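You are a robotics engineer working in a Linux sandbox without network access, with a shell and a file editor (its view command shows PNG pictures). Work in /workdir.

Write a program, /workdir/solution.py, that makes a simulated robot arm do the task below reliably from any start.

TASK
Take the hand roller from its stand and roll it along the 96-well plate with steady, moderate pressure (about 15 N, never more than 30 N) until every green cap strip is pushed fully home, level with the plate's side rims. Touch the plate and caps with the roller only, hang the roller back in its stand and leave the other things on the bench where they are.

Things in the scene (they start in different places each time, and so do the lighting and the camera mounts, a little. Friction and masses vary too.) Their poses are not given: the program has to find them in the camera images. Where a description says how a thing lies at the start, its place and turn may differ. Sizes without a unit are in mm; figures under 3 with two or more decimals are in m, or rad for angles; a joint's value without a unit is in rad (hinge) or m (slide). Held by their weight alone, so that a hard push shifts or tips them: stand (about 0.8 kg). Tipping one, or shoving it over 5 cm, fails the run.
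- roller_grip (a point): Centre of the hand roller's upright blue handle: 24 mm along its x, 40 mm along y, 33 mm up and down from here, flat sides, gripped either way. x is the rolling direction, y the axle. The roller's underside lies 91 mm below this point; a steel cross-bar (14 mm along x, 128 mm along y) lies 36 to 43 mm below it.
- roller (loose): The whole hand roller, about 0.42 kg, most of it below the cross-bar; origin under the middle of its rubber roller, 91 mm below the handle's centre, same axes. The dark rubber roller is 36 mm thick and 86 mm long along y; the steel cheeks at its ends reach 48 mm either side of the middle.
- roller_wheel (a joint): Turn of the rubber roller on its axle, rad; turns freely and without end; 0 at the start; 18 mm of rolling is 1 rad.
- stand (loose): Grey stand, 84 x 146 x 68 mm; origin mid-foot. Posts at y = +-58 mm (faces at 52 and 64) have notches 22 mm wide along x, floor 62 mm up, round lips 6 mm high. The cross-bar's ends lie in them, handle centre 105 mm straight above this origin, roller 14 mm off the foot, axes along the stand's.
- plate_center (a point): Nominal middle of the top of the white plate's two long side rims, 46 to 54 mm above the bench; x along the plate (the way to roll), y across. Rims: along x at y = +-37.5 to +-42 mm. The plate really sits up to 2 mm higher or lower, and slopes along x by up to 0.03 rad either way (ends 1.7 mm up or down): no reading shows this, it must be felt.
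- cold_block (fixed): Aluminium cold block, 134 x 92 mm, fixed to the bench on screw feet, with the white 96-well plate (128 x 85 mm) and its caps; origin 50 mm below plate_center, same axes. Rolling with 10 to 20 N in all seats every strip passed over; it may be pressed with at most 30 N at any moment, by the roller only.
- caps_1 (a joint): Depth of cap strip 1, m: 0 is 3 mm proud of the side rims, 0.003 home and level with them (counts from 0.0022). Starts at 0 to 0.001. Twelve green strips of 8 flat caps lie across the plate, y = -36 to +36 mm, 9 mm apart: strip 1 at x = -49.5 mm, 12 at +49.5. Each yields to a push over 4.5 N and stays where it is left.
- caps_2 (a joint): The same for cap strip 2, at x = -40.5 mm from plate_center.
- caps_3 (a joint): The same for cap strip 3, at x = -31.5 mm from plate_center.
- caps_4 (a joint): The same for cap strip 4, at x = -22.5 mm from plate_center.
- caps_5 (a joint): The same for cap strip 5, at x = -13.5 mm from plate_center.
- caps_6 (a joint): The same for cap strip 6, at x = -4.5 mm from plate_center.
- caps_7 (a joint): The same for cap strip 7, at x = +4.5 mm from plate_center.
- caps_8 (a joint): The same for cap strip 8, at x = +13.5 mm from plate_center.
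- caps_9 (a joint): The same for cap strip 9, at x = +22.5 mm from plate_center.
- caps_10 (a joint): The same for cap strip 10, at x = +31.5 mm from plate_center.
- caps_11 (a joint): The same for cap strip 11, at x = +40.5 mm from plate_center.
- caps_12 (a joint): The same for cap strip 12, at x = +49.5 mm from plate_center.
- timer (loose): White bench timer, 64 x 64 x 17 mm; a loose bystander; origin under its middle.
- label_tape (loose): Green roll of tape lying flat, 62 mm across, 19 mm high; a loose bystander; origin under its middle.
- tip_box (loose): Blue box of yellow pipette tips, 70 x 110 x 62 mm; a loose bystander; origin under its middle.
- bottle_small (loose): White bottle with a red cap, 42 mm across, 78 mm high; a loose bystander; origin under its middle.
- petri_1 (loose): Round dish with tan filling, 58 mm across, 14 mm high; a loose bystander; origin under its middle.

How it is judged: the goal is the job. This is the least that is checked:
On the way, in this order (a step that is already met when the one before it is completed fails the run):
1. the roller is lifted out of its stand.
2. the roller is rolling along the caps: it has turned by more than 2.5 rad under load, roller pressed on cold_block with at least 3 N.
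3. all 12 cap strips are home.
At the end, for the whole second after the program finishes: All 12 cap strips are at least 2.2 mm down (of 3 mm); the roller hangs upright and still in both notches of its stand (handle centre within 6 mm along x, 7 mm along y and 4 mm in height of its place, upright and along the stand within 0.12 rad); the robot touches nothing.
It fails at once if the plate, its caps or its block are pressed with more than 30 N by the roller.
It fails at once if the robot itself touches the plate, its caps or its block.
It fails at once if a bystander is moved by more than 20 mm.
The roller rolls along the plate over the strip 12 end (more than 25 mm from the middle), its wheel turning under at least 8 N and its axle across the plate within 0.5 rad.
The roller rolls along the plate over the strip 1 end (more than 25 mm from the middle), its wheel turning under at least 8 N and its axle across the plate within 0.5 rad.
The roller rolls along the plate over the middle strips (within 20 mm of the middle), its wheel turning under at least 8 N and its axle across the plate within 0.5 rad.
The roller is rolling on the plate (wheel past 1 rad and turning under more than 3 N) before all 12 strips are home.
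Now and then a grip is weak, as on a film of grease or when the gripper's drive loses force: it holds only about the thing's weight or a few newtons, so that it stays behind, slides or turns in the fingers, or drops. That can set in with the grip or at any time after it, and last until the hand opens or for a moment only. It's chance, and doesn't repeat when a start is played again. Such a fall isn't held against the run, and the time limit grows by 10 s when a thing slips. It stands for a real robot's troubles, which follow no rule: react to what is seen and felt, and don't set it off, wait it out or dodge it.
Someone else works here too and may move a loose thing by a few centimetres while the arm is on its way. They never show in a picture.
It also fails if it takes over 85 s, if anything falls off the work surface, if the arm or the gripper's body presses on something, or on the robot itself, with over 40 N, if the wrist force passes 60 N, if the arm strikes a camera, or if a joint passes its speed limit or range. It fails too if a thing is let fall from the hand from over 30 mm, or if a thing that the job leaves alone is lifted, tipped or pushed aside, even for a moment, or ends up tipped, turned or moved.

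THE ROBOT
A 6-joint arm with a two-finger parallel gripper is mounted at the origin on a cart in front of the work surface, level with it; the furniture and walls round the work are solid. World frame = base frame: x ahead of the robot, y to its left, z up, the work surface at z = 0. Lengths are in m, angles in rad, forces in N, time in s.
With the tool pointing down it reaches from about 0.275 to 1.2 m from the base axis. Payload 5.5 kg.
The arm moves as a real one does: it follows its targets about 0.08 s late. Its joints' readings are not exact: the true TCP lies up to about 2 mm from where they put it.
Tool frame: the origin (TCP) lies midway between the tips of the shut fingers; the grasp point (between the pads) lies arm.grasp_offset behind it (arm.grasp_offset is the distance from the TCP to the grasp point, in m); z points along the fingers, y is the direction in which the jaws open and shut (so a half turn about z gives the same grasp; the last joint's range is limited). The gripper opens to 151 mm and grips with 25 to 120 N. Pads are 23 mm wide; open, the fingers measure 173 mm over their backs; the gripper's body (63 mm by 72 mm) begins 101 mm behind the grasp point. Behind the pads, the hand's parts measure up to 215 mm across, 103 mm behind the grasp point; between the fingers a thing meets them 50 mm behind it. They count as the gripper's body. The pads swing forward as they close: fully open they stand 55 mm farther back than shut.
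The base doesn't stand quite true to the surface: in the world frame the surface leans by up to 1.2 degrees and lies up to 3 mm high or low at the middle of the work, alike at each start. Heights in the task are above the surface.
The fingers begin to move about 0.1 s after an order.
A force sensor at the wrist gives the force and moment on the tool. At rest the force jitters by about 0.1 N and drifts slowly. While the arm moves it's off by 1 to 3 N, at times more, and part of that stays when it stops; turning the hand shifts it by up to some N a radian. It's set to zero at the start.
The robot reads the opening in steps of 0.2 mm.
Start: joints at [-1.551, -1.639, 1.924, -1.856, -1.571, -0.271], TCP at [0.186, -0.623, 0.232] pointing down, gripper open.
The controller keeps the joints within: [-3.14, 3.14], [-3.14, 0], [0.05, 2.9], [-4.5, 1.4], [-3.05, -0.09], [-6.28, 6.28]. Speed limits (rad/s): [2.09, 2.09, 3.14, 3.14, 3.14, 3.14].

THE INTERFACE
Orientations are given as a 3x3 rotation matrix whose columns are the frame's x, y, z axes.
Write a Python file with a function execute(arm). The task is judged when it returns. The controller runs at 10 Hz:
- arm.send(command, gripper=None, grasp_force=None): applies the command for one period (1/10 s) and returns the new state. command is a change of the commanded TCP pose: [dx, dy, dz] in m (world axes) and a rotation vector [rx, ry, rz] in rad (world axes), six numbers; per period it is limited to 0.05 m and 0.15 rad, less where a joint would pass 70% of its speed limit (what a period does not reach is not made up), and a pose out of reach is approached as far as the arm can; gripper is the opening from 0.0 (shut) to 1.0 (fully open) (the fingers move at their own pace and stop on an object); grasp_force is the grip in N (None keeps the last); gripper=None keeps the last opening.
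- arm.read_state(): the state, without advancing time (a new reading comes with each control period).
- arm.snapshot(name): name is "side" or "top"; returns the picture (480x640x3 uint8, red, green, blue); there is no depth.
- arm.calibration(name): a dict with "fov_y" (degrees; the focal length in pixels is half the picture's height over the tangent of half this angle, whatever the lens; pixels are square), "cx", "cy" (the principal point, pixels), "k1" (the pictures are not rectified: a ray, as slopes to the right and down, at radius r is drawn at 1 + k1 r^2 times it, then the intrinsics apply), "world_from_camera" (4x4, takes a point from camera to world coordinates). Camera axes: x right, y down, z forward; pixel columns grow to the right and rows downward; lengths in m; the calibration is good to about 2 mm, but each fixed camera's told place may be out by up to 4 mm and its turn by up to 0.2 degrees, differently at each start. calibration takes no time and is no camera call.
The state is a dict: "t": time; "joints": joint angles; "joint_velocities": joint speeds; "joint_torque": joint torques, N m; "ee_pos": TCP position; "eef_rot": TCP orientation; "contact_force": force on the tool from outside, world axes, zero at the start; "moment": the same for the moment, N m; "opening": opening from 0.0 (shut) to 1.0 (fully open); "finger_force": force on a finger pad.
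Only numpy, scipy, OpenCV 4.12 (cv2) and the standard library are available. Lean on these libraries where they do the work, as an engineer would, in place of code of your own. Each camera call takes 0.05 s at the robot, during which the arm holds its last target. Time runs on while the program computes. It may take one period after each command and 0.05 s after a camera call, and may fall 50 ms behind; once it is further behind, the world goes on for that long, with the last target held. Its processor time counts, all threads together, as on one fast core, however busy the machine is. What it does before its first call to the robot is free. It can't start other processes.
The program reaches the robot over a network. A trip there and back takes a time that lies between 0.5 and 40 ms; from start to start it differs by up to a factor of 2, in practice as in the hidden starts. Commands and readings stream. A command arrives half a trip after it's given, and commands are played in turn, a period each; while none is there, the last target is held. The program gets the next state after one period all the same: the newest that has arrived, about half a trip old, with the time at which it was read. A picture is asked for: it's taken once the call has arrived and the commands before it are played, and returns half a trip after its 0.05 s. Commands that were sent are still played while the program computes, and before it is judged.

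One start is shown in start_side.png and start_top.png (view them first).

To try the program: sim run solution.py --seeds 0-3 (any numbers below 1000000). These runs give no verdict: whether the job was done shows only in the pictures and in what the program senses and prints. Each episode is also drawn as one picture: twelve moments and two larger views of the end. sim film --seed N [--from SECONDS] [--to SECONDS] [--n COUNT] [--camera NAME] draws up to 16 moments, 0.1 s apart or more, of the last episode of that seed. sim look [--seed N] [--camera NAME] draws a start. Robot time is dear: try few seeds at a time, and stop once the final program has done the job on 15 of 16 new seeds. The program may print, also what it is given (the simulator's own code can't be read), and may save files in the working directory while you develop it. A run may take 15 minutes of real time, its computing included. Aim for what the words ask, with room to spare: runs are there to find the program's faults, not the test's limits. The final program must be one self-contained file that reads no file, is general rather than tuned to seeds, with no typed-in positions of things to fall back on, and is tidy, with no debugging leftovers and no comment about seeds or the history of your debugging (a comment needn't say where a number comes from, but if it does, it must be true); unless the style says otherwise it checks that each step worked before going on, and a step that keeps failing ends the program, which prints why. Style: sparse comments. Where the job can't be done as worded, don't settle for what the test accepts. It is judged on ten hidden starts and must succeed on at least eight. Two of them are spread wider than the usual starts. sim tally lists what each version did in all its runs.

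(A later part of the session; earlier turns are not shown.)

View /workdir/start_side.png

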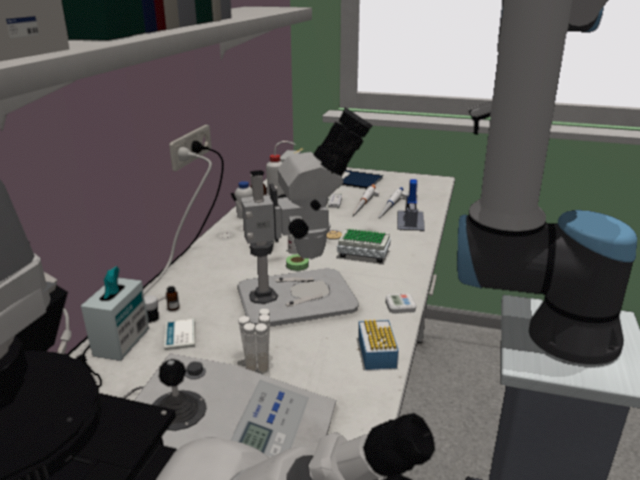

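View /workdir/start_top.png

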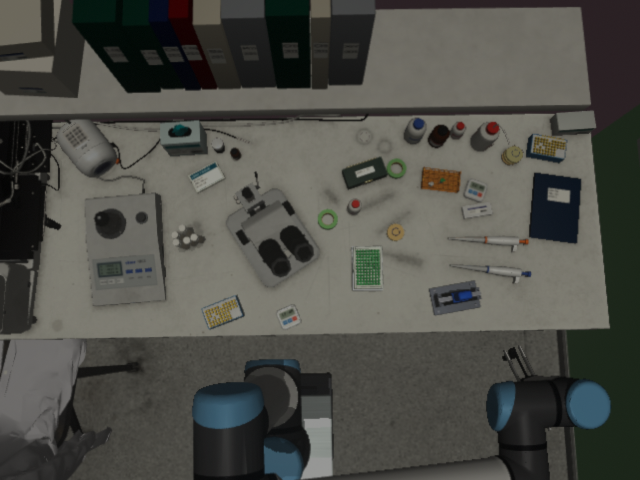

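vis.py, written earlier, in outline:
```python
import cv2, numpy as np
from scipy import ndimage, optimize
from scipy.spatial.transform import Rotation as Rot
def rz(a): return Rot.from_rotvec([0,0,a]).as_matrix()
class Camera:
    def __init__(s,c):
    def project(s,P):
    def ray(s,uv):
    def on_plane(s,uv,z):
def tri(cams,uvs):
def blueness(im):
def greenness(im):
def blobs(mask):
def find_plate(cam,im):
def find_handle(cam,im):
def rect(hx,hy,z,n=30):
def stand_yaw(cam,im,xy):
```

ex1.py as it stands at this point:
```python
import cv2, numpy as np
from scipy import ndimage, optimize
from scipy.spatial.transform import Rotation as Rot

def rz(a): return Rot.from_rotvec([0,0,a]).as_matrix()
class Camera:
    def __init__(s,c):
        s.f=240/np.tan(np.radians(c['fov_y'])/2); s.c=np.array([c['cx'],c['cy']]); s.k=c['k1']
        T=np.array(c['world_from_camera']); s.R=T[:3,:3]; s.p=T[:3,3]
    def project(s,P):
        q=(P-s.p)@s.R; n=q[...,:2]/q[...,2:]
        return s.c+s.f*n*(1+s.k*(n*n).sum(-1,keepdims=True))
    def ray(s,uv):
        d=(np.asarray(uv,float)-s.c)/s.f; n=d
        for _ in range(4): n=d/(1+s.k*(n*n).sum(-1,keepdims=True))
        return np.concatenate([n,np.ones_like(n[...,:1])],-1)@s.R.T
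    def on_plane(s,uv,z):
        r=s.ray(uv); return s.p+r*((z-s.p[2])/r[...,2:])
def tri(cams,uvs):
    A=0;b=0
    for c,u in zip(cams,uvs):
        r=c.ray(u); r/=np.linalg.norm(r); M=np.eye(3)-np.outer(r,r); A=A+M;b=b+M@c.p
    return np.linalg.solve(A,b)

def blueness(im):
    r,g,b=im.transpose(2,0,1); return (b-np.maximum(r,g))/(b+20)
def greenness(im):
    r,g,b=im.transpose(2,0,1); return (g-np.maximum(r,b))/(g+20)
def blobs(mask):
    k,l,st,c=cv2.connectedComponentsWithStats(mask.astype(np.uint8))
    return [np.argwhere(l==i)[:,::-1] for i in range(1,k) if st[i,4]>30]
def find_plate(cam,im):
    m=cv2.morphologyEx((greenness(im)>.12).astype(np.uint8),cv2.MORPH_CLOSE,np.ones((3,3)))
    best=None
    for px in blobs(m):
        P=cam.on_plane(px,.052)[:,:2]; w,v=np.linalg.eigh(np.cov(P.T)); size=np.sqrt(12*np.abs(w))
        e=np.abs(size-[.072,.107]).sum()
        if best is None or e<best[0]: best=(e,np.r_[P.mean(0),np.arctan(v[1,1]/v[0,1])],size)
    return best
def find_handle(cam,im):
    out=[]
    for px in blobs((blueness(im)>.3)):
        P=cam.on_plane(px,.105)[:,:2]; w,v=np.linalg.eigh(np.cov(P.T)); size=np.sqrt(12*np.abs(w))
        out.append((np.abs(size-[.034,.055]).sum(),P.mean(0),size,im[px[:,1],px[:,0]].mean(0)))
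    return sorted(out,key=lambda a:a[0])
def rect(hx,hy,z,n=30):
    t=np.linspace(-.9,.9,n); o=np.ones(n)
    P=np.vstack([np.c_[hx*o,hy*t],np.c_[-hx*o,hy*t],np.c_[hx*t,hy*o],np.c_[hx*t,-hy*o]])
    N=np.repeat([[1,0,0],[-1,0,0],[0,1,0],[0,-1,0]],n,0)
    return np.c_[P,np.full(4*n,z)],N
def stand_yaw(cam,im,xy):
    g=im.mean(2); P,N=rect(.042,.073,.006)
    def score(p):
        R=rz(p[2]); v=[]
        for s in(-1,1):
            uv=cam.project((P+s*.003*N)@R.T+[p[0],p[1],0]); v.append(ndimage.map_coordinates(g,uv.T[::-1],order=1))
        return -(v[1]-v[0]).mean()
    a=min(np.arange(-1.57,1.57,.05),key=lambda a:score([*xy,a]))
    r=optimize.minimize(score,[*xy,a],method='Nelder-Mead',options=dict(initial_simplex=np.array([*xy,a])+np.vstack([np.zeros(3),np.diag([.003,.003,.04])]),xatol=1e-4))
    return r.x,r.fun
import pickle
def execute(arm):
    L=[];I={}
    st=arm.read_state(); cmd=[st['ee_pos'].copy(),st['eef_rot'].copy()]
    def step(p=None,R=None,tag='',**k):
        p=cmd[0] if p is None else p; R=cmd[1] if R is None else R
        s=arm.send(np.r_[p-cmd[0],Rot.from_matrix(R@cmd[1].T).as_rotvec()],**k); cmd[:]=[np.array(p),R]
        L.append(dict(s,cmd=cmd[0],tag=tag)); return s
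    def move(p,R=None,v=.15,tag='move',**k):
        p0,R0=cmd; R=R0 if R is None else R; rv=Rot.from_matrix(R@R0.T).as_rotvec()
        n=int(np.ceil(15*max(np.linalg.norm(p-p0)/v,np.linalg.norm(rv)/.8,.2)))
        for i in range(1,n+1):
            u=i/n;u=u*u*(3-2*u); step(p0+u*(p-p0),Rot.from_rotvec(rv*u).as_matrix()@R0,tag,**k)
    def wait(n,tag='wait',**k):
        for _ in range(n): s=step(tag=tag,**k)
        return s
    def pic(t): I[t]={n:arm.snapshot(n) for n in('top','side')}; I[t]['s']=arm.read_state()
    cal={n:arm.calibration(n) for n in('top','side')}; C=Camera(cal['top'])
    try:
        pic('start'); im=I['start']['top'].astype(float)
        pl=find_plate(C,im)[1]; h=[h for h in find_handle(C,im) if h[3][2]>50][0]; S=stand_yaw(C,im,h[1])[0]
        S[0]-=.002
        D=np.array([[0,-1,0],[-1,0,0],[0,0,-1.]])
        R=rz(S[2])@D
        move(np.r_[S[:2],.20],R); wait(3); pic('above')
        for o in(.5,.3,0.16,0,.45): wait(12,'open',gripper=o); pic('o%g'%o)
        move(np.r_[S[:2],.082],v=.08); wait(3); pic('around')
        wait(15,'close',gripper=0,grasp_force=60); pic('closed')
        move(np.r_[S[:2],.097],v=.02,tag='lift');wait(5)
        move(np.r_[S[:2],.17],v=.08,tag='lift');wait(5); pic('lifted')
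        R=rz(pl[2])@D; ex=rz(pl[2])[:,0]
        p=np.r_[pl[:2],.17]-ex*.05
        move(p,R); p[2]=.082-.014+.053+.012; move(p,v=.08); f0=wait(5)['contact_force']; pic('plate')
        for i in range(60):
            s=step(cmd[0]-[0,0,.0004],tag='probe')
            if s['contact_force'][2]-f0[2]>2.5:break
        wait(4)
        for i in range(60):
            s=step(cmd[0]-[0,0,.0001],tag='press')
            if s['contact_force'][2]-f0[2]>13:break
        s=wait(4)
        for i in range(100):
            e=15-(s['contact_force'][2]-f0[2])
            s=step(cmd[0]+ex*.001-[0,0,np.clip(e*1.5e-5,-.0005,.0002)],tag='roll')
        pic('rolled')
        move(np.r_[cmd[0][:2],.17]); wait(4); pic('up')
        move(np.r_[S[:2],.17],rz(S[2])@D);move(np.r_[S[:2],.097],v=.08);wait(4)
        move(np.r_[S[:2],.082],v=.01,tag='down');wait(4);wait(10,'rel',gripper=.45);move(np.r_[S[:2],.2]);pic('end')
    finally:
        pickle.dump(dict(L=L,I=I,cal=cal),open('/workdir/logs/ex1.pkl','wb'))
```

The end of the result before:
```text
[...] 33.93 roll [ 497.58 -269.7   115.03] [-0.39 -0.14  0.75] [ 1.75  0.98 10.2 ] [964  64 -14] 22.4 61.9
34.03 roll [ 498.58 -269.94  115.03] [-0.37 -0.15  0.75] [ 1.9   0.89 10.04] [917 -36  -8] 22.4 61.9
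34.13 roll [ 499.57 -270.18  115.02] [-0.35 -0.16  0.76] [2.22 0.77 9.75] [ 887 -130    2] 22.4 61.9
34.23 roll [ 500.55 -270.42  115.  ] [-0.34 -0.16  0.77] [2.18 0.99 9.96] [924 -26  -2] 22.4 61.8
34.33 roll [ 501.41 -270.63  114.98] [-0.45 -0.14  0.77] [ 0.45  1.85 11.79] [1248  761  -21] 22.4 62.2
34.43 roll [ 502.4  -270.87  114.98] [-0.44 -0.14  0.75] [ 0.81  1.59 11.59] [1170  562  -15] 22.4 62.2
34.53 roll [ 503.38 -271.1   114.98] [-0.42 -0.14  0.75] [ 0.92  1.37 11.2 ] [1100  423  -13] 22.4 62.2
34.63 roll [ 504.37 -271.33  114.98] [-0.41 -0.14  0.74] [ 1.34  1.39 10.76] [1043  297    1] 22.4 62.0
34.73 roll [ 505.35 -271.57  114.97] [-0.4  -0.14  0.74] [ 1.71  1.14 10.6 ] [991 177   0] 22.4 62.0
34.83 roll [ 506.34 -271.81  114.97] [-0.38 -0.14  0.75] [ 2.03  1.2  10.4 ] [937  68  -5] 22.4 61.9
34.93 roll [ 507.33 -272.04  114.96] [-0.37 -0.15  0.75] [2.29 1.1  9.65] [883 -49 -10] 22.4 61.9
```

```bash
cd /workdir; tail -104 o.txt | awk 'NR%3==0'; cat > v5.py <<'E'
from vis import *
import pickle
d=pickle.load(open('logs/ex1.pkl','rb')); T=[]
for t in ['above','o0.5','o0.16','o0','around','closed','lifted','plate','rolled','up']:
    I=d['I'][t]; row=[]
    for n in('top','side'):
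        C=Camera(d['cal'][n]); x,y=C.project(I['s']['ee_pos']).astype(int)
        im=cv2.resize(np.clip(I[n][y-50:y+50,x-50:x+50,::-1]*1.4,0,255).astype(np.uint8),None,fx=4,fy=4,interpolation=cv2.INTER_CUBIC)
        cv2.circle(im,tuple(((C.project(I['s']['ee_pos'])-[x-50.5,y-50.5])*4).astype(int).tolist()),2,(0,0,255),-1)
        cv2.putText(im,t,(5,20),0,.7,(0,255,255),2)
        row.append(im)
    T.append(np.vstack(row))
cv2.imwrite('t.png',np.vstack([np.hstack(T[:5]),np.hstack(T[5:])]))
E
python3 v5.py
```

View /workdir/t.png

View /workdir/pics/film_13_0.png

```text
35.23 roll [ 510.17 -272.74  114.92] [-0.44 -0.14  0.78] [ 0.53  1.82 12.06] [1233  744  -15] 22.4 62.2
35.53 roll [ 513.12 -273.44  114.9 ] [-0.41 -0.14  0.75] [ 1.3   0.85 10.68] [1016  297  -12] 22.4 62.0
35.83 roll [ 516.09 -274.15  114.89] [-0.35 -0.15  0.77] [1.81 1.05 9.88] [892 -21   2] 22.4 61.9
36.13 roll [ 519.05 -274.87  114.85] [-0.31 -0.16  0.79] [ 1.64  1.03 10.82] [974 122   0] 22.4 62.0
36.43 roll [ 521.89 -275.55  114.83] [-0.39 -0.14  0.78] [ 1.27  1.28 10.66] [1028  306    0] 22.4 62.1
36.73 roll [ 524.86 -276.26  114.82] [-0.34 -0.16  0.79] [1.85 1.24 9.86] [898 -27  -5] 22.4 61.9
37.03 roll [ 527.68 -276.95  114.78] [-0.44 -0.14  0.79] [ 0.54  1.54 11.73] [1204  763  -11] 22.4 62.2
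37.33 roll [ 530.63 -277.64  114.77] [-0.4  -0.13  0.77] [ 1.4   1.03 10.7 ] [983 303  -9] 22.4 62.0
37.63 roll [ 533.6  -278.36  114.75] [-0.35 -0.15  0.78] [2.25 0.45 9.71] [846 -39  -1] 22.4 61.9
37.93 roll [ 536.47 -279.05  114.7 ] [-0.39 -0.14  0.8 ] [ 0.38  1.44 11.95] [1158  657   -5] 22.4 62.2
38.23 roll [ 539.39 -279.75  114.7 ] [-0.39 -0.14  0.78] [ 1.48  0.74 10.75] [971 289  -3] 22.4 62.1
38.53 roll [ 542.36 -280.46  114.68] [-0.33 -0.15  0.8 ] [ 2.26  0.93 10.07] [850 -36   0] 22.4 61.9
38.83 roll [ 545.33 -281.18  114.63] [-0.28 -0.16  0.82] [2.66 0.75 9.55] [ 775 -284    5] 22.4 61.8
39.13 roll [ 548.29 -281.9   114.6 ] [-0.24 -0.18  0.87] [2.64 1.3  9.9 ] [ 841 -312    7] 22.4 61.9
39.43 roll [ 551.23 -282.61  114.57] [-0.22 -0.19  0.89] [ 2.78  0.85 10.38] [ 837 -329    7] 22.4 61.9
40.36 wait [ 552.41 -282.63  169.44] [-0.01  0.02 -0.56] [ 2.53 -0.99 -3.11] [ -86 -116    0] 22.4 60.0
40.66 wait [ 552.16 -282.41  169.59] [-0.26  0.24 -0.41] [ 2.59 -0.93 -4.08] [ -66 -101    8] 22.4 60.0
41.79 move [ 506.11 -351.56  169.59] [ 7.54 11.82 -0.41] [ 0.99 -0.22 -3.95] [-32 -83  -7] 22.4 59.9
42.99 move [ 436.35 -456.16  169.43] [-0.08  0.36  0.49] [ 0.04 -0.   -3.97] [-98  17   0] 22.4 59.9
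44.19 move [ 436.21 -456.1   100.58] [-0.22  0.42  2.52] [ 0.58  0.4  -4.63] [-13 -17   3] 22.4 60.0
44.59 wait [ 436.25 -456.19   96.61] [-0.18  0.34 -0.39] [ 0.14  0.11 -4.05] [-37 -22  -4] 22.4 59.9
44.89 down [ 436.26 -456.19   96.51] [-0.17  0.33 -0.17] [-0.15 -0.02 -4.05] [-39 -20  12] 22.4 59.9
45.19 down [ 436.26 -456.19   95.37] [-0.17  0.33  0.19] [ 0.06 -0.4  -4.28] [-37 -17  -5] 22.4 59.9
45.49 down [ 436.26 -456.19   93.24] [-0.17  0.33  0.42] [ 0.06 -0.36 -4.19] [-35 -20   5] 22.4 59.9
45.79 down [ 436.26 -456.19   90.52] [-0.18  0.34  0.54] [-0.08 -0.01 -4.  ] [-29 -11   7] 22.4 59.9
46.09 down [ 436.25 -456.18   87.61] [-0.18  0.34  0.52] [ 0.04 -0.07 -4.03] [-38 -29  -2] 22.4 59.9
46.39 down [ 436.25 -456.18   84.9 ] [-0.18  0.34  0.37] [-0.13  0.09 -4.12] [-39 -12  -1] 22.4 59.9
46.69 down [ 436.25 -456.18   82.8 ] [-0.18  0.35  0.11] [ 0.04  0.04 -4.1 ] [-43 -14   1] 22.4 59.9
46.99 down [ 436.53 -456.68   82.35] [ 0.09 -0.16  0.35] [-0.87  1.86  5.5 ] [656 349   5] 22.4 61.2
47.29 wait [ 436.56 -456.74   82.35] [ 0.13 -0.22  0.35] [-0.84  1.82  5.85] [699 379   0] 22.4 61.3
47.59 rel [ 436.44 -456.53   82.05] [ 0.01 -0.01  0.05] [0.09 0.11 0.08] [16  8 -3] 34.0 0.0
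47.89 rel [ 436.43 -456.53   82.  ] [ 0. -0.  0.] [ 0.39  0.07 -0.06] [  8 -16   1] 67.9 0.0
48.19 rel [ 436.44 -456.52   82.  ] [0. 0. 0.] [ 0.28  0.17 -0.13] [ 4 -3  2] 67.9 0.0
48.59 move [ 436.33 -456.34   84.99] [-0.11  0.19 -5.75] [-0.09 -0.15 -0.74] [15 14 -2] 67.9 0.0
```

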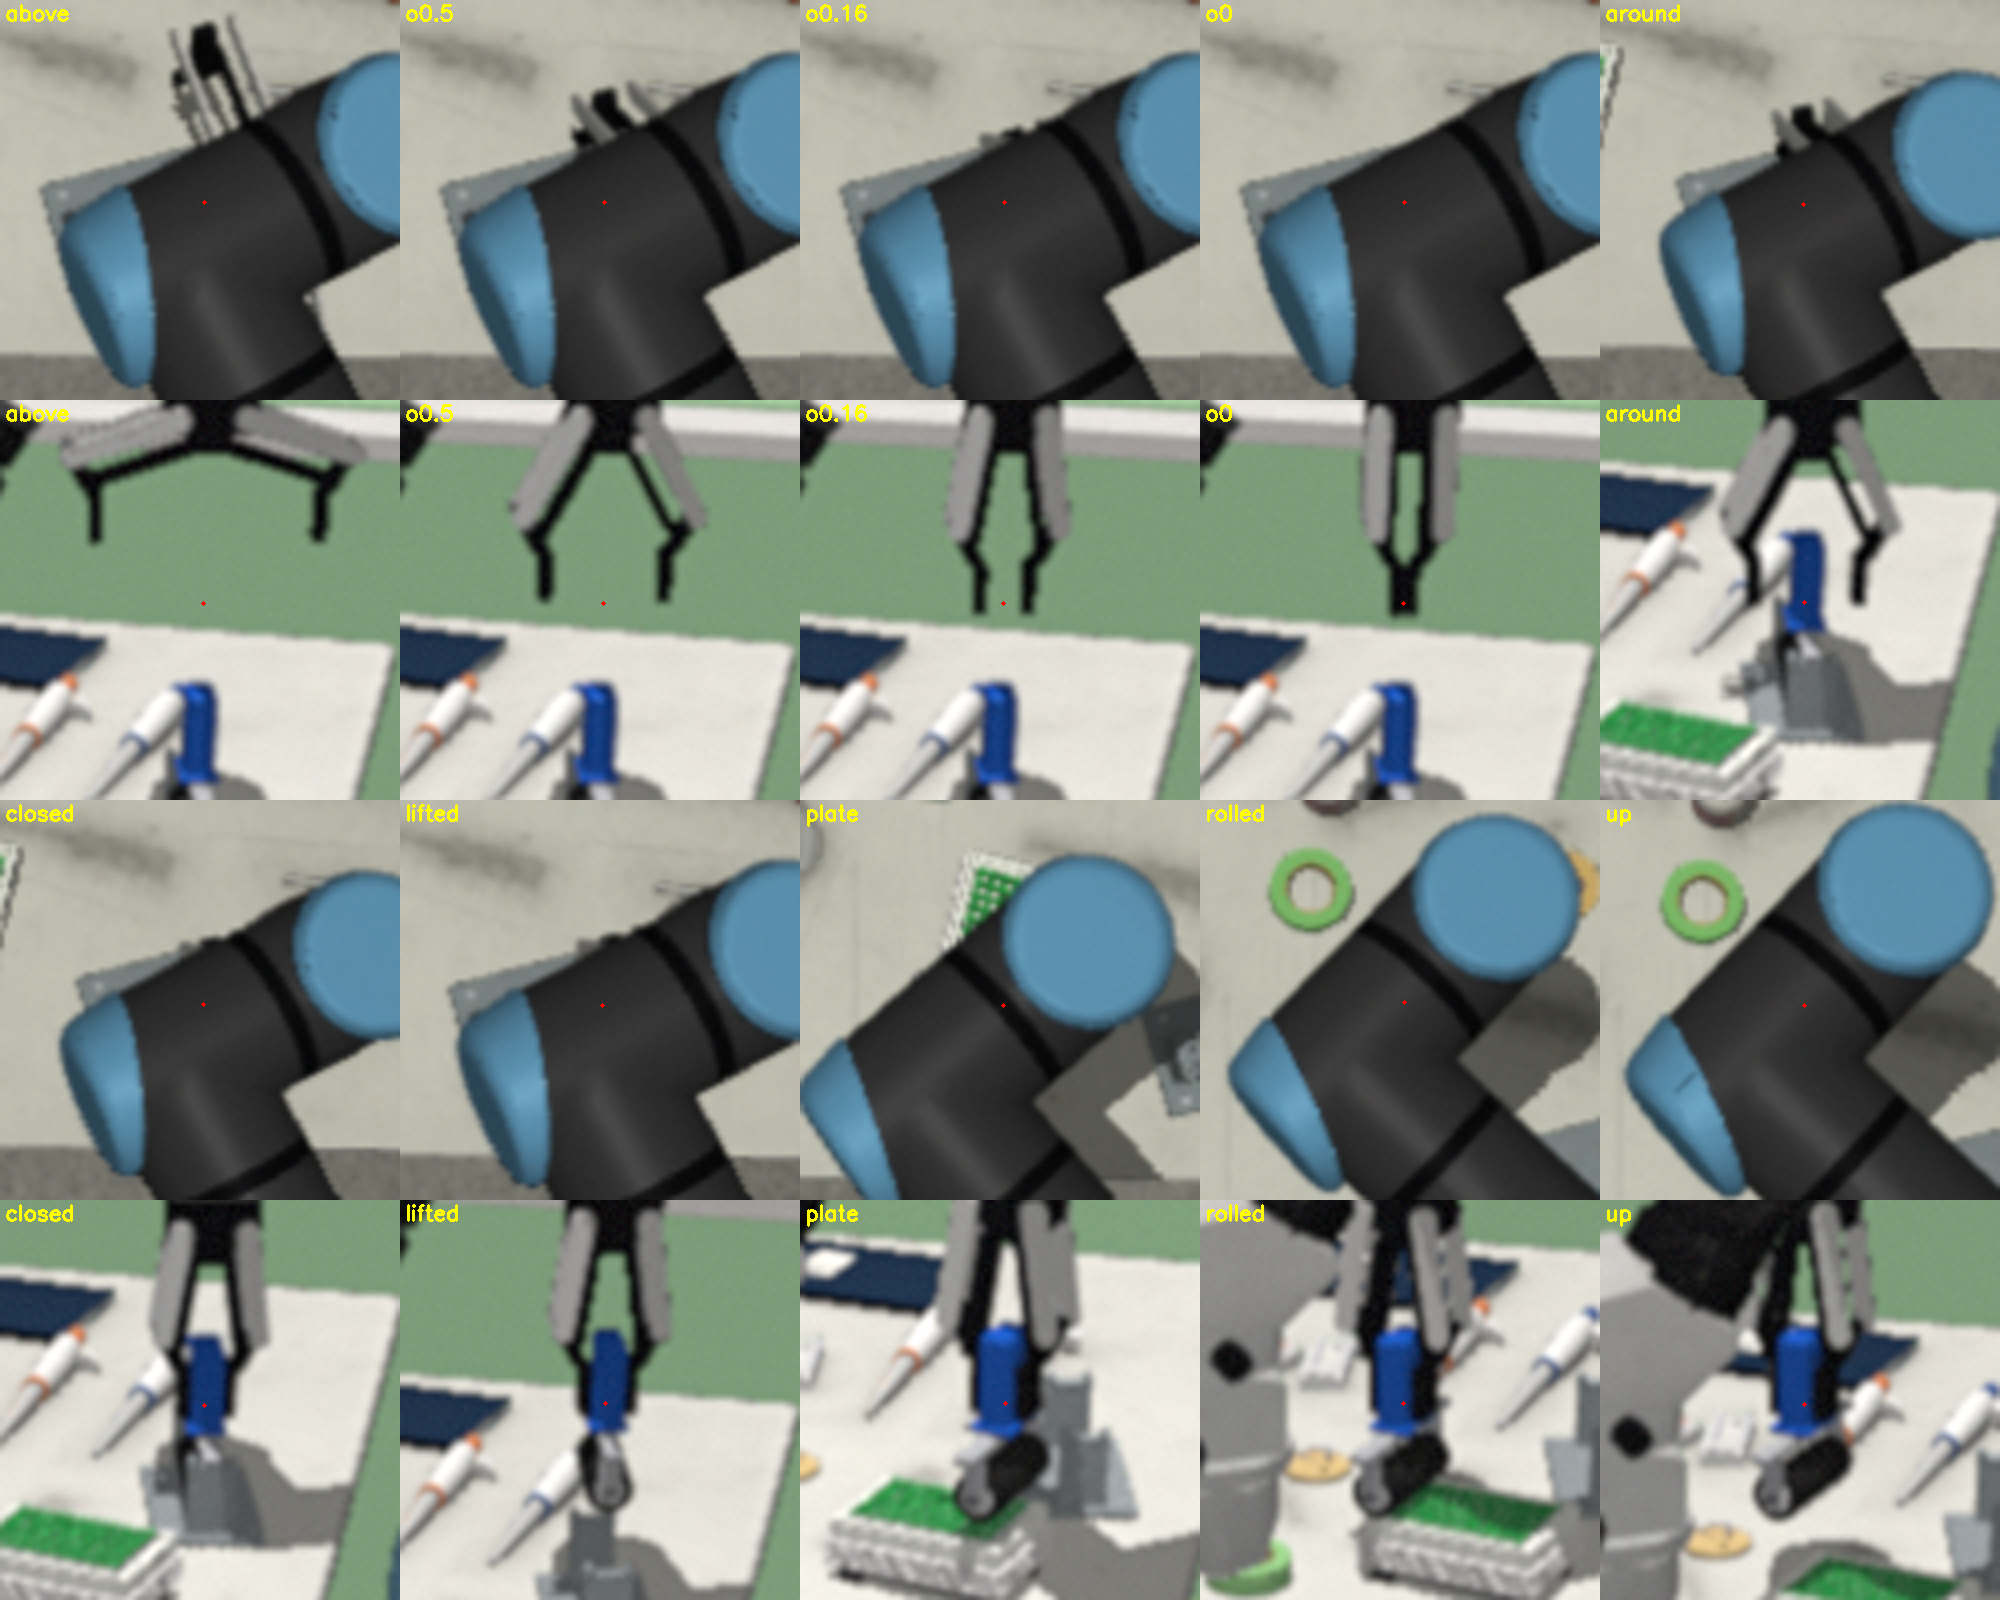

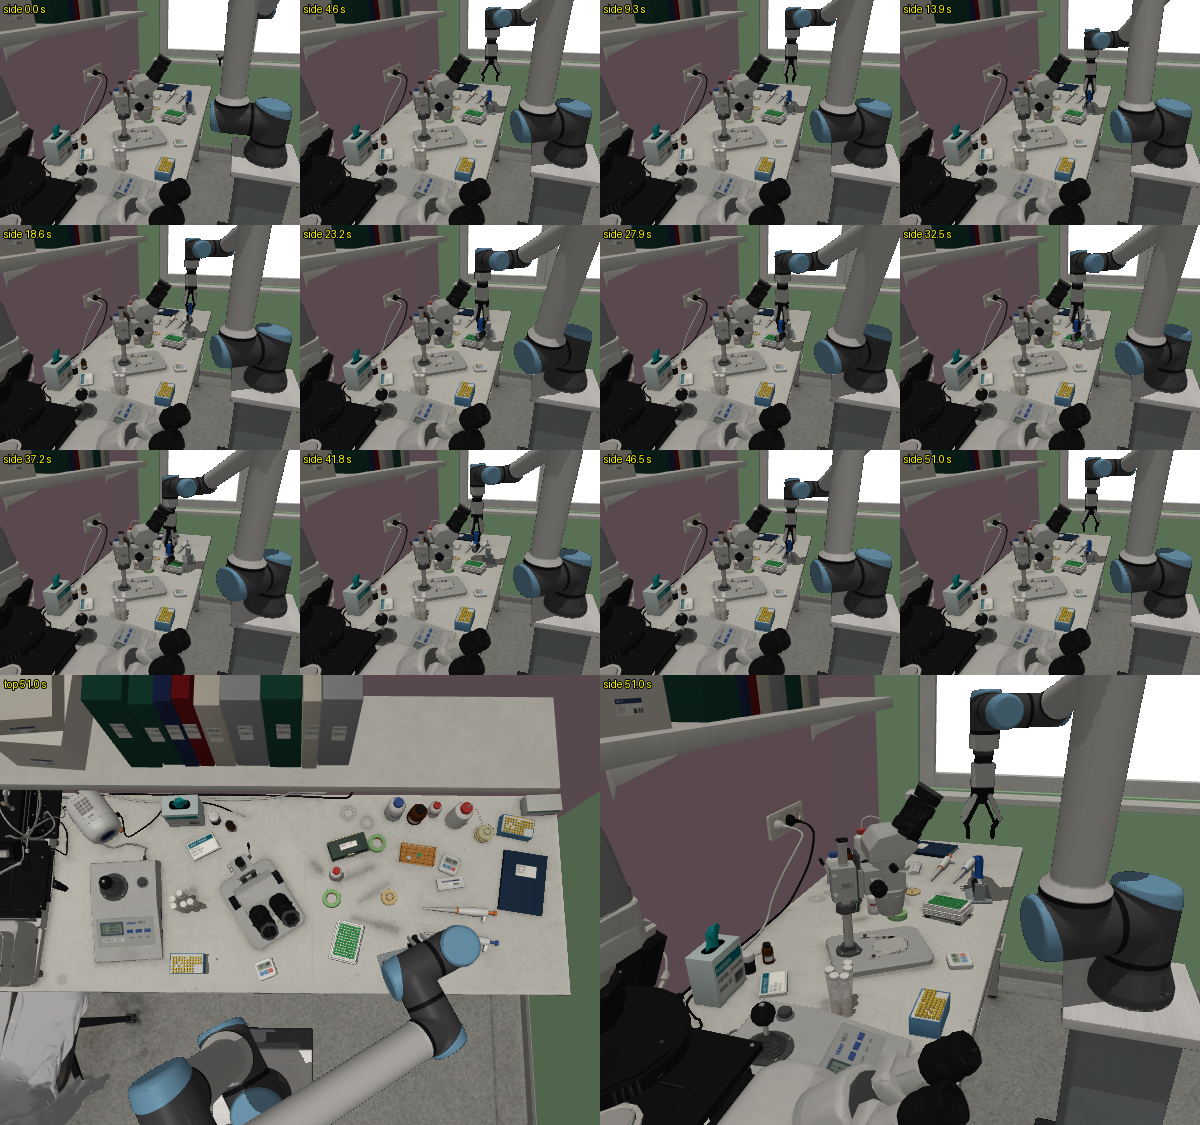

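```bash
cd /workdir; cat > v6.py <<'E'
from vis import *
import pickle
np.set_printoptions(precision=2,suppress=True,linewidth=200)
d=pickle.load(open('logs/ex1.pkl','rb')); C=Camera(d['cal']['top'])
for t in ['above','around','lifted','plate','rolled','up','end']:
    I=d['I'][t]; im=I['top'].astype(float); r,g,b=im.transpose(2,0,1); p=I['s']['ee_pos']
    u=C.project(p+[0,0,.45])
    m=(b-r>.25*b)&(b>40)
    px=min(blobs(m),key=lambda q:np.linalg.norm(q.mean(0)-u))
    print(t,p*1e3,len(px),im[int(u[1]),int(u[0])],[ (C.on_plane(px.mean(0),p[2]+h)-p)[:2]*1e3 for h in(.43,.44,.45,.46)], np.sqrt(12*np.linalg.eigvalsh(np.cov(C.on_plane(px,p[2]+.45)[:,:2].T))*16/12)*1e3)
L=[s for s in d['L'] if s['tag']=='roll'][5:-8]
F=np.array([s['contact_force'] for s in L]);M=np.array([s['moment'] for s in L])
print(np.linalg.lstsq(np.c_[F,np.ones(len(F))],M,rcond=None)[0])
print(np.linalg.lstsq(np.c_[M[:,:2],np.ones(len(F))],F,rcond=None)[0])
E
python3 v6.py
```

```text
above [ 436.44 -456.53  200.  ] 1621 [ 65. 103. 124.] [array([ 1.96, -1.44]), array([1.07, 1.77]), array([0.18, 4.98]), array([-0.71,  8.19])] [88.27 90.7 ]
around [ 436.44 -456.53   82.  ] 1346 [ 64. 101. 122.] [array([ 2.09, -0.82]), array([1.28, 2.09]), array([0.47, 5.  ]), array([-0.34,  7.9 ])] [88.79 90.59]
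lifted [ 436.27 -456.21  169.58] 1534 [ 64. 102. 123.] [array([ 2.16, -1.46]), array([1.29, 1.67]), array([0.42, 4.79]), array([-0.45,  7.92])] [87.98 90.6 ]
plate [ 454.95 -258.99  132.63] 1494 [ 65. 104. 125.] [array([2.03, 0.46]), array([1.04, 1.87]), array([0.04, 3.28]), array([-0.95,  4.69])] [88.82 92.09]
rolled [ 553.08 -283.05  114.55] 1363 [ 64. 102. 123.] [array([1.09, 0.64]), array([-0.67,  2.23]), array([-2.43,  3.81]), array([-4.18,  5.39])] [88.34 90.57]
up [ 552.16 -282.41  169.59] 1481 [ 65. 103. 124.] [array([ 2.83, -0.29]), array([0.99, 1.37]), array([-0.86,  3.02]), array([-2.7 ,  4.68])] [88.05 90.5 ]
end [ 436.52 -456.67  200.12] 1606 [ 64. 102. 123.] [array([ 1.81, -0.51]), array([0.92, 2.69]), array([0.03, 5.9 ]), array([-0.86,  9.1 ])] [87.67 90.46]
[[ 0.   -0.26  0.  ]
 [ 0.17  0.03 -0.  ]
 [ 0.1   0.13 -0.  ]
 [-0.27 -0.83  0.  ]]
[[ 0.08  2.78  1.95]
 [-2.27 -0.17  1.75]
 [ 1.97 -1.58  8.25]]
```

```bash
cd /workdir; cat > solution.py <<'E'
"""Seat the cap strips of a 96-well plate with the hand roller, then hang the roller back."""
import cv2
import numpy as np
from scipy import ndimage, optimize
from scipy.spatial.transform import Rotation

UP = np.array([0.0, 0.0, 1.0])
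DOWN = np.array([[0.0, -1, 0], [-1, 0, 0], [0, 0, -1]])  # tool down, jaws along x

HANDLE_Z = 0.105       # handle centre above the bench, in the stand
WHEEL_DROP = 0.091     # roller's underside below the handle centre
GRIP_DROP = 0.021      # TCP below the handle centre
CARRY_LIFT = 0.09
RIM_Z = 0.050
CAPS_SIZE = (0.072, 0.107)
ROLL_END = 0.053
HANDLE_BOXES = [((0, 0, 0), (0.012, 0.020, 0.032)), ((0, 0, -0.0335), (0.016, 0.024, 0.0015))]

WRIST_CAP = 0.44       # round blue wrist cap: distance behind the TCP, and diameter
WRIST_CAP_SIZE = 0.089
SENSOR = 0.283         # force sensor behind the TCP
STIFFNESS = 11000.0    # N/m, arm and roller against the plate
MAX_OPENING = 0.151
GRIP_FORCE = 70.0
PRESS_FORCE = 15.0
WEIGHT = 4.1


class Failure(Exception):
    """A step keeps failing."""


class Dropped(Exception):
    """The roller has left the hand."""


def turn(rotvec):
    return Rotation.from_rotvec(rotvec).as_matrix()


def yawed(angle):
    return turn(UP * angle)


def half_turn_wrap(angle):
    return (angle + np.pi / 2) % np.pi - np.pi / 2


def at_height(point, z):
    return np.array([point[0], point[1], z])


# ---------------------------------------------------------------- vision

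class Camera:
    def __init__(self, arm, name):
        cal = arm.calibration(name)
        pose = np.array(cal["world_from_camera"], float)
        self.arm, self.name = arm, name
        self.focal = 240 / np.tan(np.radians(cal["fov_y"]) / 2)
        self.centre = np.array([cal["cx"], cal["cy"]])
        self.k1 = cal["k1"]
        self.rot, self.pos = pose[:3, :3], pose[:3, 3]

    def picture(self):
        return self.arm.snapshot(self.name).astype(np.float32)

    def project(self, points):
        q = (points - self.pos) @ self.rot
        slope = q[..., :2] / q[..., 2:]
        return self.centre + self.focal * slope * (1 + self.k1 * (slope ** 2).sum(-1, keepdims=True))

    def on_plane(self, pixels, level, axis=2):
        drawn = (pixels - self.centre) / self.focal
        slope = drawn
        for _ in range(4):
            slope = drawn / (1 + self.k1 * (slope ** 2).sum(-1, keepdims=True))
        ray = np.concatenate([slope, np.ones_like(slope[..., :1])], -1) @ self.rot.T
        return self.pos + ray * (level - self.pos[axis]) / ray[..., axis, None]


def excess(image, channel):
    """How far one colour channel exceeds the other two."""
    return image[..., channel] - np.maximum(image[..., channel - 1], image[..., channel - 2])


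def patches(camera, mask, z):
    """Centre, equivalent rectangle (short, long side) and long axis of each blob, taken at height z."""
    count, labels, stats, _ = cv2.connectedComponentsWithStats(mask.astype(np.uint8))
    for i in range(1, count):
        x, y, w, h, area = stats[i]
        if 30 < area < 4000:
            pixels = np.argwhere(labels[y:y + h, x:x + w] == i)[:, ::-1] + (x, y)
            points = camera.on_plane(pixels, z)
            spread, axes = np.linalg.eigh(np.cov(points[:, :2].T))
            yield points.mean(0), np.sqrt(12 * np.abs(spread)), np.arctan2(axes[1, 1], axes[0, 1])


def find_plate(camera, image):
    green = (excess(image, 1) > 0.12 * (image[..., 1] + 20)).astype(np.uint8)
    green = cv2.morphologyEx(green, cv2.MORPH_CLOSE, np.ones((3, 3), np.uint8))
    fits = [(np.abs(size - CAPS_SIZE).sum(), centre, angle)
            for centre, size, angle in patches(camera, green, RIM_Z + 0.002)]
    error, centre, angle = min(fits, key=lambda fit: fit[0], default=(1, None, None))
    if error > 0.015:
        return None
    return at_height(centre, RIM_Z), half_turn_wrap(angle)


def match_handle(camera, image, centre, rot, reach):
    """Pixel at which the handle's centre is seen, within `reach` pixels of `centre`, and the match score."""
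    signs = np.array([(x, y, z) for x in (-1, 1) for y in (-1, 1) for z in (-1, 1)])
    outlines = [camera.project((signs * half + mid) @ rot.T + centre) for mid, half in HANDLE_BOXES]
    low = np.floor(np.vstack(outlines).min(0)).astype(int) - 3
    size = np.ceil(np.vstack(outlines).max(0)).astype(int) + 4 - low
    fine = np.zeros(size[::-1] * 8, np.uint8)
    for outline in outlines:
        cv2.fillConvexPoly(fine, cv2.convexHull(np.round((outline - low) * 8 + 3.5).astype(np.int32)), 1)
    template = cv2.resize(fine.astype(np.float32), tuple(size), interpolation=cv2.INTER_AREA)
    template = cv2.GaussianBlur(template, (0, 0), 0.6)
    span = size + 2 * reach
    window = cv2.getRectSubPix(excess(image, 2), tuple(span), tuple(low - reach + (span - 1) / 2))
    level = max(np.sort(window, axis=None)[-int(0.5 * template.sum())], 25)
    scores = cv2.matchTemplate(np.clip(window / level, 0.15, 1), template, cv2.TM_CCOEFF_NORMED)
    scores = cv2.resize(scores, None, fx=8, fy=8, interpolation=cv2.INTER_CUBIC)
    _, score, _, peak = cv2.minMaxLoc(scores)
    return camera.project(centre) + (np.array(peak) - 3.5) / 8 - reach, score


def fit_foot(camera, image, near, reach=0.0):
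    """Pose of the stand's foot, a dark rectangle on the bench, and the contrast of its outline."""
    grey = np.log(image.mean(2) + 10)
    along = np.linspace(-0.9, 0.9, 20)
    rim = [(s * 0.042, 0.073 * t, s, 0) for s in (-1, 1) for t in along]
    rim += [(0.042 * t, s * 0.073, 0, s) for s in (-1, 1) for t in along[::2]]
    rim = np.array(rim) @ np.array([[1], [1j], [0], [0]]), np.array(rim) @ np.array([[0], [0], [1], [1j]])

    def cost(poses, gap=0.003):
        poses = np.atleast_2d(poses)
        shades = []
        for side in (-1, 1):
            flat = (rim[0] + side * gap * rim[1]).T * np.exp(1j * poses[:, 2:]) + poses[:, :1] + 1j * poses[:, 1:2]
            pixels = camera.project(np.stack([flat.real, flat.imag, np.full(flat.shape, 0.006)], -1))
            shades.append(ndimage.map_coordinates(grey, [pixels[..., 1], pixels[..., 0]], order=1))
        return -np.tanh((shades[1] - shades[0]) / 0.4).mean(1)

    shifts = np.arange(-reach, reach + 1e-6, 0.005)
    grid = np.array([(near[0] + x, near[1] + y, a)
                     for x in shifts for y in shifts for a in np.arange(-np.pi / 2, np.pi / 2, 0.09)])
    start = grid[np.argmin(cost(grid, 0.005))]
    simplex = start + np.vstack([np.zeros(3), np.diag([0.003, 0.003, 0.04])])
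    best = optimize.minimize(lambda pose: cost(pose)[0], start, method="Nelder-Mead",
                             options={"initial_simplex": simplex, "xatol": 3e-4, "fatol": 1e-3})
    return at_height(best.x, 0.0), half_turn_wrap(best.x[2]), -best.fun


def find_hung_roller(camera, image):
    """Handle centre, stand's foot and stand's yaw, if the roller is seen in its stand."""
    blue = excess(image, 2) > np.maximum(0.2 * image[..., 2], 20)
    found = []
    for centre, size, _ in patches(camera, blue, HANDLE_Z):
        if not (0.018 < size[0] < 0.05 and 0.032 < size[1] < 0.075):
            continue
        foot, yaw, contrast = fit_foot(camera, image, centre, 0.005)
        pixel, score = match_handle(camera, image, centre, yawed(yaw), 4)
        if contrast > 0.3 and score > 0.7:
            found.append((contrast + score, camera.on_plane(pixel, HANDLE_Z), foot, yaw))
    return max(found, key=lambda item: item[0])[1:] if found else None


def wrist_cap_error(camera, image, tcp):
    """How far from its true place the camera sees the wrist cap, with the tool pointing down."""
    cap = tcp + UP * WRIST_CAP
    blue = (image[..., 2] - image[..., 0] > 0.25 * image[..., 2]) & (image[..., 2] > 40)
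    for centre, size, _ in patches(camera, blue, cap[2]):
        if np.linalg.norm(centre - cap) < 0.015 and np.abs(size / np.sqrt(0.75) - WRIST_CAP_SIZE).max() < 0.006:
            return centre - cap
    return None


# ---------------------------------------------------------------- motion

class Hand:
    def __init__(self, arm):
        self.arm = arm
        self.state = arm.read_state()
        self.pos = np.array(self.state["ee_pos"])
        self.rot = np.array(self.state["eef_rot"])
        self.holding = False

    @property
    def force(self):
        return np.array(self.state["contact_force"])

    @property
    def opening(self):
        return self.state["opening"] * MAX_OPENING

    def step(self, pos=None, rot=None, **grip):
        pos = self.pos if pos is None else np.array(pos)
        rot = self.rot if rot is None else rot
        command = np.r_[pos - self.pos, Rotation.from_matrix(rot @ self.rot.T).as_rotvec()]
        self.state = self.arm.send(command, **grip)
        self.pos, self.rot = pos, rot
        if self.holding and self.opening < 0.015:
            self.holding = False
            raise Dropped

    def rest(self, periods=3):
        """Hold still; returns the mean force and moment once settled."""
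        readings = []
        for _ in range(periods):
            self.step()
            readings.append(np.r_[self.force, self.state["moment"]])
        return np.mean(readings[periods // 2:], axis=0)

    def move(self, goal, rot=None, speed=0.25, limit=None):
        """Straight move. Returns False if it stopped because the force changed by more than `limit`."""
        start, start_rot, start_force = self.pos, self.rot, self.force
        rotvec = Rotation.from_matrix((start_rot if rot is None else rot) @ start_rot.T).as_rotvec()
        length = np.linalg.norm(goal - start)
        seconds = max(1.5 * length / speed, np.sqrt(6 * length / 1.0), 1.5 * np.linalg.norm(rotvec) / 1.0, 0.2)
        for u in np.linspace(0, 1, int(np.ceil(10 * seconds)) + 1)[1:]:
            u = u * u * (3 - 2 * u)
            self.step(start + u * (goal - start), turn(u * rotvec) @ start_rot)
            if limit and np.linalg.norm(self.force - start_force) > limit:
                back = start - self.state["ee_pos"]
                self.step(self.state["ee_pos"] + back * min(1, 0.003 / (np.linalg.norm(back) + 1e-9)))
                return False
        return True

    def open(self, width):
        self.holding = False
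        self.step(gripper=width / MAX_OPENING)
        for _ in range(15):
            if abs(self.opening - width) < 0.002:
                break
            self.step()

    def close(self, force=GRIP_FORCE):
        self.step(gripper=0.0, grasp_force=force)
        self.step()
        for _ in range(15):
            before = self.opening
            self.step()
            if abs(self.opening - before) < 0.0005:
                break


# ---------------------------------------------------------------- the job

class Job:
    def __init__(self, arm):
        self.hand = Hand(arm)
        self.top, self.side = Camera(arm, "top"), Camera(arm, "side")
        self.calibrated = False
        self.sealed = False
        self.plate = self.plate_yaw = None
        self.handle = self.foot = self.stand_yaw = None
        self.side_view = None      # side picture with the roller at self.handle
        self.side_bias = np.zeros(2)
        self.slide = 0.0           # how far the handle has slid down in the fingers

    def note(self, text):
        print(f"{self.hand.state['t']:5.1f} s: {text}")

    # ---- looking

    def survey(self):
        image = self.top.picture()
        plate = find_plate(self.top, image)
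        if plate is None:
            raise Failure("the plate is not to be seen")
        self.plate, self.plate_yaw = plate
        if not self.locate_roller(image):
            raise Failure("the roller is not to be seen in its stand")

    def locate_roller(self, image):
        found = find_hung_roller(self.top, image)
        if found is None:
            return False
        self.handle, self.foot, self.stand_yaw = found
        pixel, score = match_handle(self.side, self.side.picture(), self.handle, yawed(self.stand_yaw), 8)
        self.side_view = pixel if score > 0.7 else None
        self.note(f"DBG handle {self.handle} foot {self.foot} yaw {self.stand_yaw:.3f} side {pixel - self.side.project(self.handle)} {score:.2f}")
        return True

    def calibrate(self):
        """Correct the top camera's place, and all it has located, from where it sees the wrist."""
        error = wrist_cap_error(self.top, self.top.picture(), self.hand.state["ee_pos"])
        self.note(f"DBG cap {error}")
        if error is not None:
            self.calibrated = True
            for point in (self.top.pos, self.plate, self.handle, self.foot):
                point -= error

    def handle_unmoved(self):
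        pixel, score = match_handle(self.side, self.side.picture(), self.handle, yawed(self.stand_yaw), 8)
        self.note(f"DBG unmoved {pixel - self.side_view} {score:.2f}")
        return score > 0.6 and np.linalg.norm(pixel - self.side_view) < 0.9

    def clear_view(self):
        """Top picture with the arm beside the stand."""
        hand = self.hand
        height = HANDLE_Z - GRIP_DROP + CARRY_LIFT
        hand.move(at_height(hand.pos, height))
        hand.move(at_height(self.foot, height) + (0, -0.16, 0))
        hand.rest(2)
        return self.top.picture()

    def measure_slide(self):
        """Update self.slide from where the side camera sees the handle between the fingers."""
        hand = self.hand
        centre = hand.state["ee_pos"] + UP * GRIP_DROP
        image = self.side.picture()
        pixel, score = match_handle(self.side, image, centre - UP * 0.015, hand.rot @ DOWN, 14)
        seen = self.side.on_plane(pixel - self.side_bias, centre[1], axis=1)
        self.note(f"DBG slide {(centre - seen) * 1e3} {score:.2f}")
        if score > 0.6:
            self.slide = centre[2] - seen[2]

    # ---- taking the roller

    def straddle_handle(self):
        hand = self.hand
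        hand.step(gripper=0.07 / MAX_OPENING)
        for attempt in range(5):
            rot = yawed(self.stand_yaw) @ DOWN
            hand.move(at_height(self.handle, HANDLE_Z + 0.06), rot)
            hand.rest()
            if not self.calibrated:
                self.calibrate()
            blind = self.side_view is None
            if attempt > 0 if blind else self.handle_unmoved():
                hand.move(at_height(self.handle, HANDLE_Z + 0.04), speed=0.1)
                if hand.move(self.handle - UP * GRIP_DROP, speed=0.06, limit=5):
                    hand.rest(2)
                    if blind or self.handle_unmoved():
                        return
            self.note("looking for the handle again")
            if not self.locate_roller(self.clear_view()):
                raise Dropped
        raise Failure("could not get the fingers round the handle")

    def take_roller(self):
        hand = self.hand
        for _ in range(5):
            self.straddle_handle()
            seat = hand.pos
            empty = hand.rest()
            hand.close()
            self.note(f"DBG closed {hand.opening * 1e3:.1f} {hand.rest(2) - empty}")
            if abs(hand.opening - 0.023) < 0.004:
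                hand.move(seat + UP * 0.004, speed=0.02)
                load = empty[2] - hand.rest(5)[2]
                self.note(f"DBG load {load:.2f}")
                if load > 0.7 * WEIGHT:
                    hand.holding = True
                    self.seat, self.slide = seat, 0.0
                    centre = hand.state["ee_pos"] + UP * GRIP_DROP
                    pixel, score = match_handle(self.side, self.side.picture(), centre, hand.rot @ DOWN, 8)
                    if score > 0.6:
                        self.side_bias = pixel - self.side.project(centre)
                    self.note(f"DBG bias {self.side_bias} {score:.2f}")
                    hand.move(seat + UP * CARRY_LIFT, speed=0.12)
                    return
            self.note("the grip did not hold")
            hand.open(0.07)
            if not self.locate_roller(self.clear_view()):
                raise Dropped
        raise Failure("the grip keeps failing")

    # ---- rolling

    def over_plate(self, x, z):
        return at_height(self.plate + yawed(self.plate_yaw)[:, 0] * x, z)

    def touch_down(self, x):
        """Lower the roller on to the plate; returns the force reading with the roller hanging free."""
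        hand = self.hand
        nominal = RIM_Z + WHEEL_DROP - GRIP_DROP
        hand.move(self.over_plate(x, hand.pos[2]), yawed(self.plate_yaw) @ DOWN)
        hand.rest(2)
        self.measure_slide()
        hand.move(self.over_plate(x, nominal + self.slide + 0.016), speed=0.08, limit=5)
        free = hand.rest(5)
        while hand.force[2] - free[2] < 2.0:
            if hand.pos[2] < nominal - 0.025:
                raise Failure("the plate was not felt")
            hand.step(hand.pos - UP * 0.0007)
        self.note(f"DBG touch {hand.pos[2] - nominal:.4f}")
        return free

    def press(self, free):
        hand = self.hand
        for _ in range(40):
            error = PRESS_FORCE - (hand.force[2] - free[2])
            if error < 1.5:
                return
            hand.step(hand.pos - UP * min(0.45 * error / STIFFNESS, 0.0005))
        raise Failure("the pressure does not build up")

    def roll(self, start, end, free):
        hand = self.hand
        climb, loads, drags = 0.0, [], []
        direction = yawed(self.plate_yaw)[:, 0]
        for x in np.linspace(start, end, int(abs(end - start) / 0.0016) + 2)[1:]:
            load = hand.force[2] - free[2]
            error = (load - PRESS_FORCE) / STIFFNESS
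            climb = np.clip(climb + 0.03 * error, -1e-4, 1e-4)
            hand.step(self.over_plate(x, hand.pos[2] + climb + np.clip(0.3 * error, -0.0004, 0.001)))
            loads.append(load)
            drags.append(np.cross(hand.state["moment"], UP) @ direction / (SENSOR + WHEEL_DROP - GRIP_DROP))
        drags = np.array(drags[4:])
        bumps = np.abs(drags - ndimage.median_filter(drags, 11, mode="mirror")).max()
        self.note(f"DBG pass {min(loads):.1f} {np.mean(loads):.1f} {max(loads):.1f} bumps {bumps:.2f} z {hand.pos[2]:.4f}")

    def seal(self):
        hand = self.hand
        free = self.touch_down(-ROLL_END)
        self.press(free)
        self.roll(-ROLL_END, ROLL_END, free)
        self.roll(ROLL_END, -ROLL_END, free)
        self.sealed = True
        hand.move(hand.pos + UP * 0.005, speed=0.02)
        self.note(f"DBG liftoff {hand.rest(5) - free}")
        hand.move(at_height(hand.pos, self.seat[2] + CARRY_LIFT), speed=0.12)

    # ---- hanging

    def hang(self):
        hand = self.hand
        hand.move(self.seat + UP * CARRY_LIFT, yawed(self.stand_yaw) @ DOWN)
        hand.rest(2)
        self.measure_slide()
        ok = hand.move(self.seat + UP * (0.012 + self.slide), speed=0.05, limit=4)
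        free = hand.rest(4)
        while hand.force[2] - free[2] < 2.0 and hand.pos[2] > self.seat[2] - 0.01:
            hand.step(hand.pos - UP * 0.0007)
        self.note(f"DBG hung {ok} {hand.pos[2] - self.seat[2]:.4f} {hand.rest(2) - free}")
        hand.open(0.07)
        self.locate_roller(self.clear_view())

    def run(self):
        self.survey()
        self.take_roller()
        self.seal()
        self.hang()


def execute(arm):
    try:
        Job(arm).run()
    except (Failure, Dropped) as failure:
        print(f"Stopped: {failure!r}")
E
cat > wrap.txt <<'E'

import pickle as _p, os as _os, sys as _sys
np.set_printoptions(precision=4,suppress=True,linewidth=200)
_exec=execute
class _Log:
    def __init__(s,a): s.a=a; s.L=[]; s.I=[]; s.grasp_offset=a.grasp_offset; s.cmd=a.read_state()['ee_pos'].copy()
    def send(s,c,**k):
        k=_hook(s,k); r=s.a.send(c,**k); s.cmd=s.cmd+c[:3]
        f=_sys._getframe(2); tag=f.f_code.co_name+'<'+f.f_back.f_code.co_name
        s.L.append(dict(r,cmd=s.cmd,tag=tag)); return r
    def read_state(s): return s.a.read_state()
    def calibration(s,n): return s.a.calibration(n)
    def snapshot(s,n):
        im=s.a.snapshot(n); s.I.append((n,s.a.read_state(),im)); return im
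def _hook(s,k): return k
def execute(arm):
    g=_Log(arm)
    try: _exec(g)
    finally:
        g.snapshot('top'); g.snapshot('side')
        i=len(_os.listdir('/workdir/logs')); fn='/workdir/logs/r%03d_%d.pkl'%(i,int(arm.calibration('top')['world_from_camera'][0][3]*1e5)%1000)
        _p.dump(dict(L=g.L,I=g.I,cal={n:arm.calibration(n) for n in('top','side')}),open(fn,'wb')); print(fn)
E
cat > off.py <<'E'
from solution import *
import pickle,glob,time
np.set_printoptions(precision=4,suppress=True,linewidth=200)
class A:
    def __init__(s,d): s.d=d
    def calibration(s,n): return s.d['cal'][n]
if __name__=='__main__':
  for f in sorted(glob.glob('data/g*.pkl')):
    d=pickle.load(open(f,'rb')); T,S=Camera(A(d),'top'),Camera(A(d),'side'); im=d['img']['top'][0].astype(np.float32)
    t=time.time(); p=find_plate(T,im); h,ft,y=find_hung_roller(T,im); t=time.time()-t
    px,sc=match_handle(S,d['img']['side'][0].astype(np.float32),h,yawed(y),8)
    print(p[0],'%.3f'%p[1],h,(ft-h)[:2]*1e3,'%.3f'%y,'c%.2f'%fit_foot(T,im,h,.005)[2],'s%.2f'%match_handle(T,im,h,yawed(y),4)[1],px-S.project(h),'%.2f'%sc,'t%.2f'%t)
E
python3 off.py
```

```text
[ 0.5038 -0.271   0.05  ] -0.236 [ 0.4385 -0.4559  0.105 ] [-0.1953 -0.8601] 0.256 c0.59 s0.95 [0.6875 1.0625] 0.92 t0.05
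[ 0.4878 -0.2312  0.05  ] 0.229 [ 0.5867 -0.3653  0.105 ] [-0.2238  0.2053] -0.282 c0.76 s0.92 [ 0.4375 -2.5625] 0.89 t0.03
[ 0.4752 -0.2677  0.05  ] -0.201 [ 0.5884 -0.3755  0.105 ] [ 0.0307 -1.8879] 0.095 c0.52 s0.92 [-0.6875  1.0625] 0.91 t0.06
[ 0.4562 -0.2775  0.05  ] 0.043 [ 0.5106 -0.4606  0.105 ] [ 1.057  -0.8519] -0.232 c0.52 s0.94 [ 0.6875 -2.5625] 0.86 t0.08
[ 0.5124 -0.2437  0.05  ] -0.104 [ 0.4405 -0.3999  0.105 ] [ 1.3485 -0.9348] 0.297 c0.68 s0.93 [-1.3125 -1.3125] 0.87 t0.03
[ 0.5199 -0.2577  0.05  ] -0.215 [ 0.4337 -0.4795  0.105 ] [0.6887 0.0647] 0.026 c0.56 s0.92 [-2.8125 -0.6875] 0.90 t0.03
[ 0.4954 -0.2696  0.05  ] -0.061 [ 0.4442 -0.5151  0.105 ] [0.1916 0.2674] -0.220 c0.53 s0.90 [ 1.3125 -1.1875] 0.90 t0.03
[ 0.5038 -0.2386  0.05  ] -0.136 [ 0.4357 -0.5269  0.105 ] [1.8362 1.2283] -0.015 c0.71 s0.91 [ 0.8125 -1.9375] 0.89 t0.03
[ 0.5261 -0.2689  0.05  ] 0.146 [ 0.5674 -0.4069  0.105 ] [-0.3346 -0.4204] -0.030 c0.64 s0.92 [0.3125 1.4375] 0.88 t0.03
[ 0.4741 -0.2354  0.05  ] 0.141 [ 0.5213 -0.4037  0.105 ] [ 1.3752 -0.3915] -0.021 c0.61 s0.91 [ 0.5625 -3.4375] 0.87 t0.03
[ 0.5259 -0.2713  0.05  ] -0.190 [ 0.4725 -0.45    0.105 ] [1.2122 0.1425] 0.270 c0.66 s0.92 [-0.4375 -0.3125] 0.92 t0.06
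[ 0.4541 -0.2606  0.05  ] -0.225 [ 0.5572 -0.436   0.105 ] [-0.489  -2.2577] 0.089 c0.63 s0.94 [-5.0625 -2.5625] 0.93 t0.03
```

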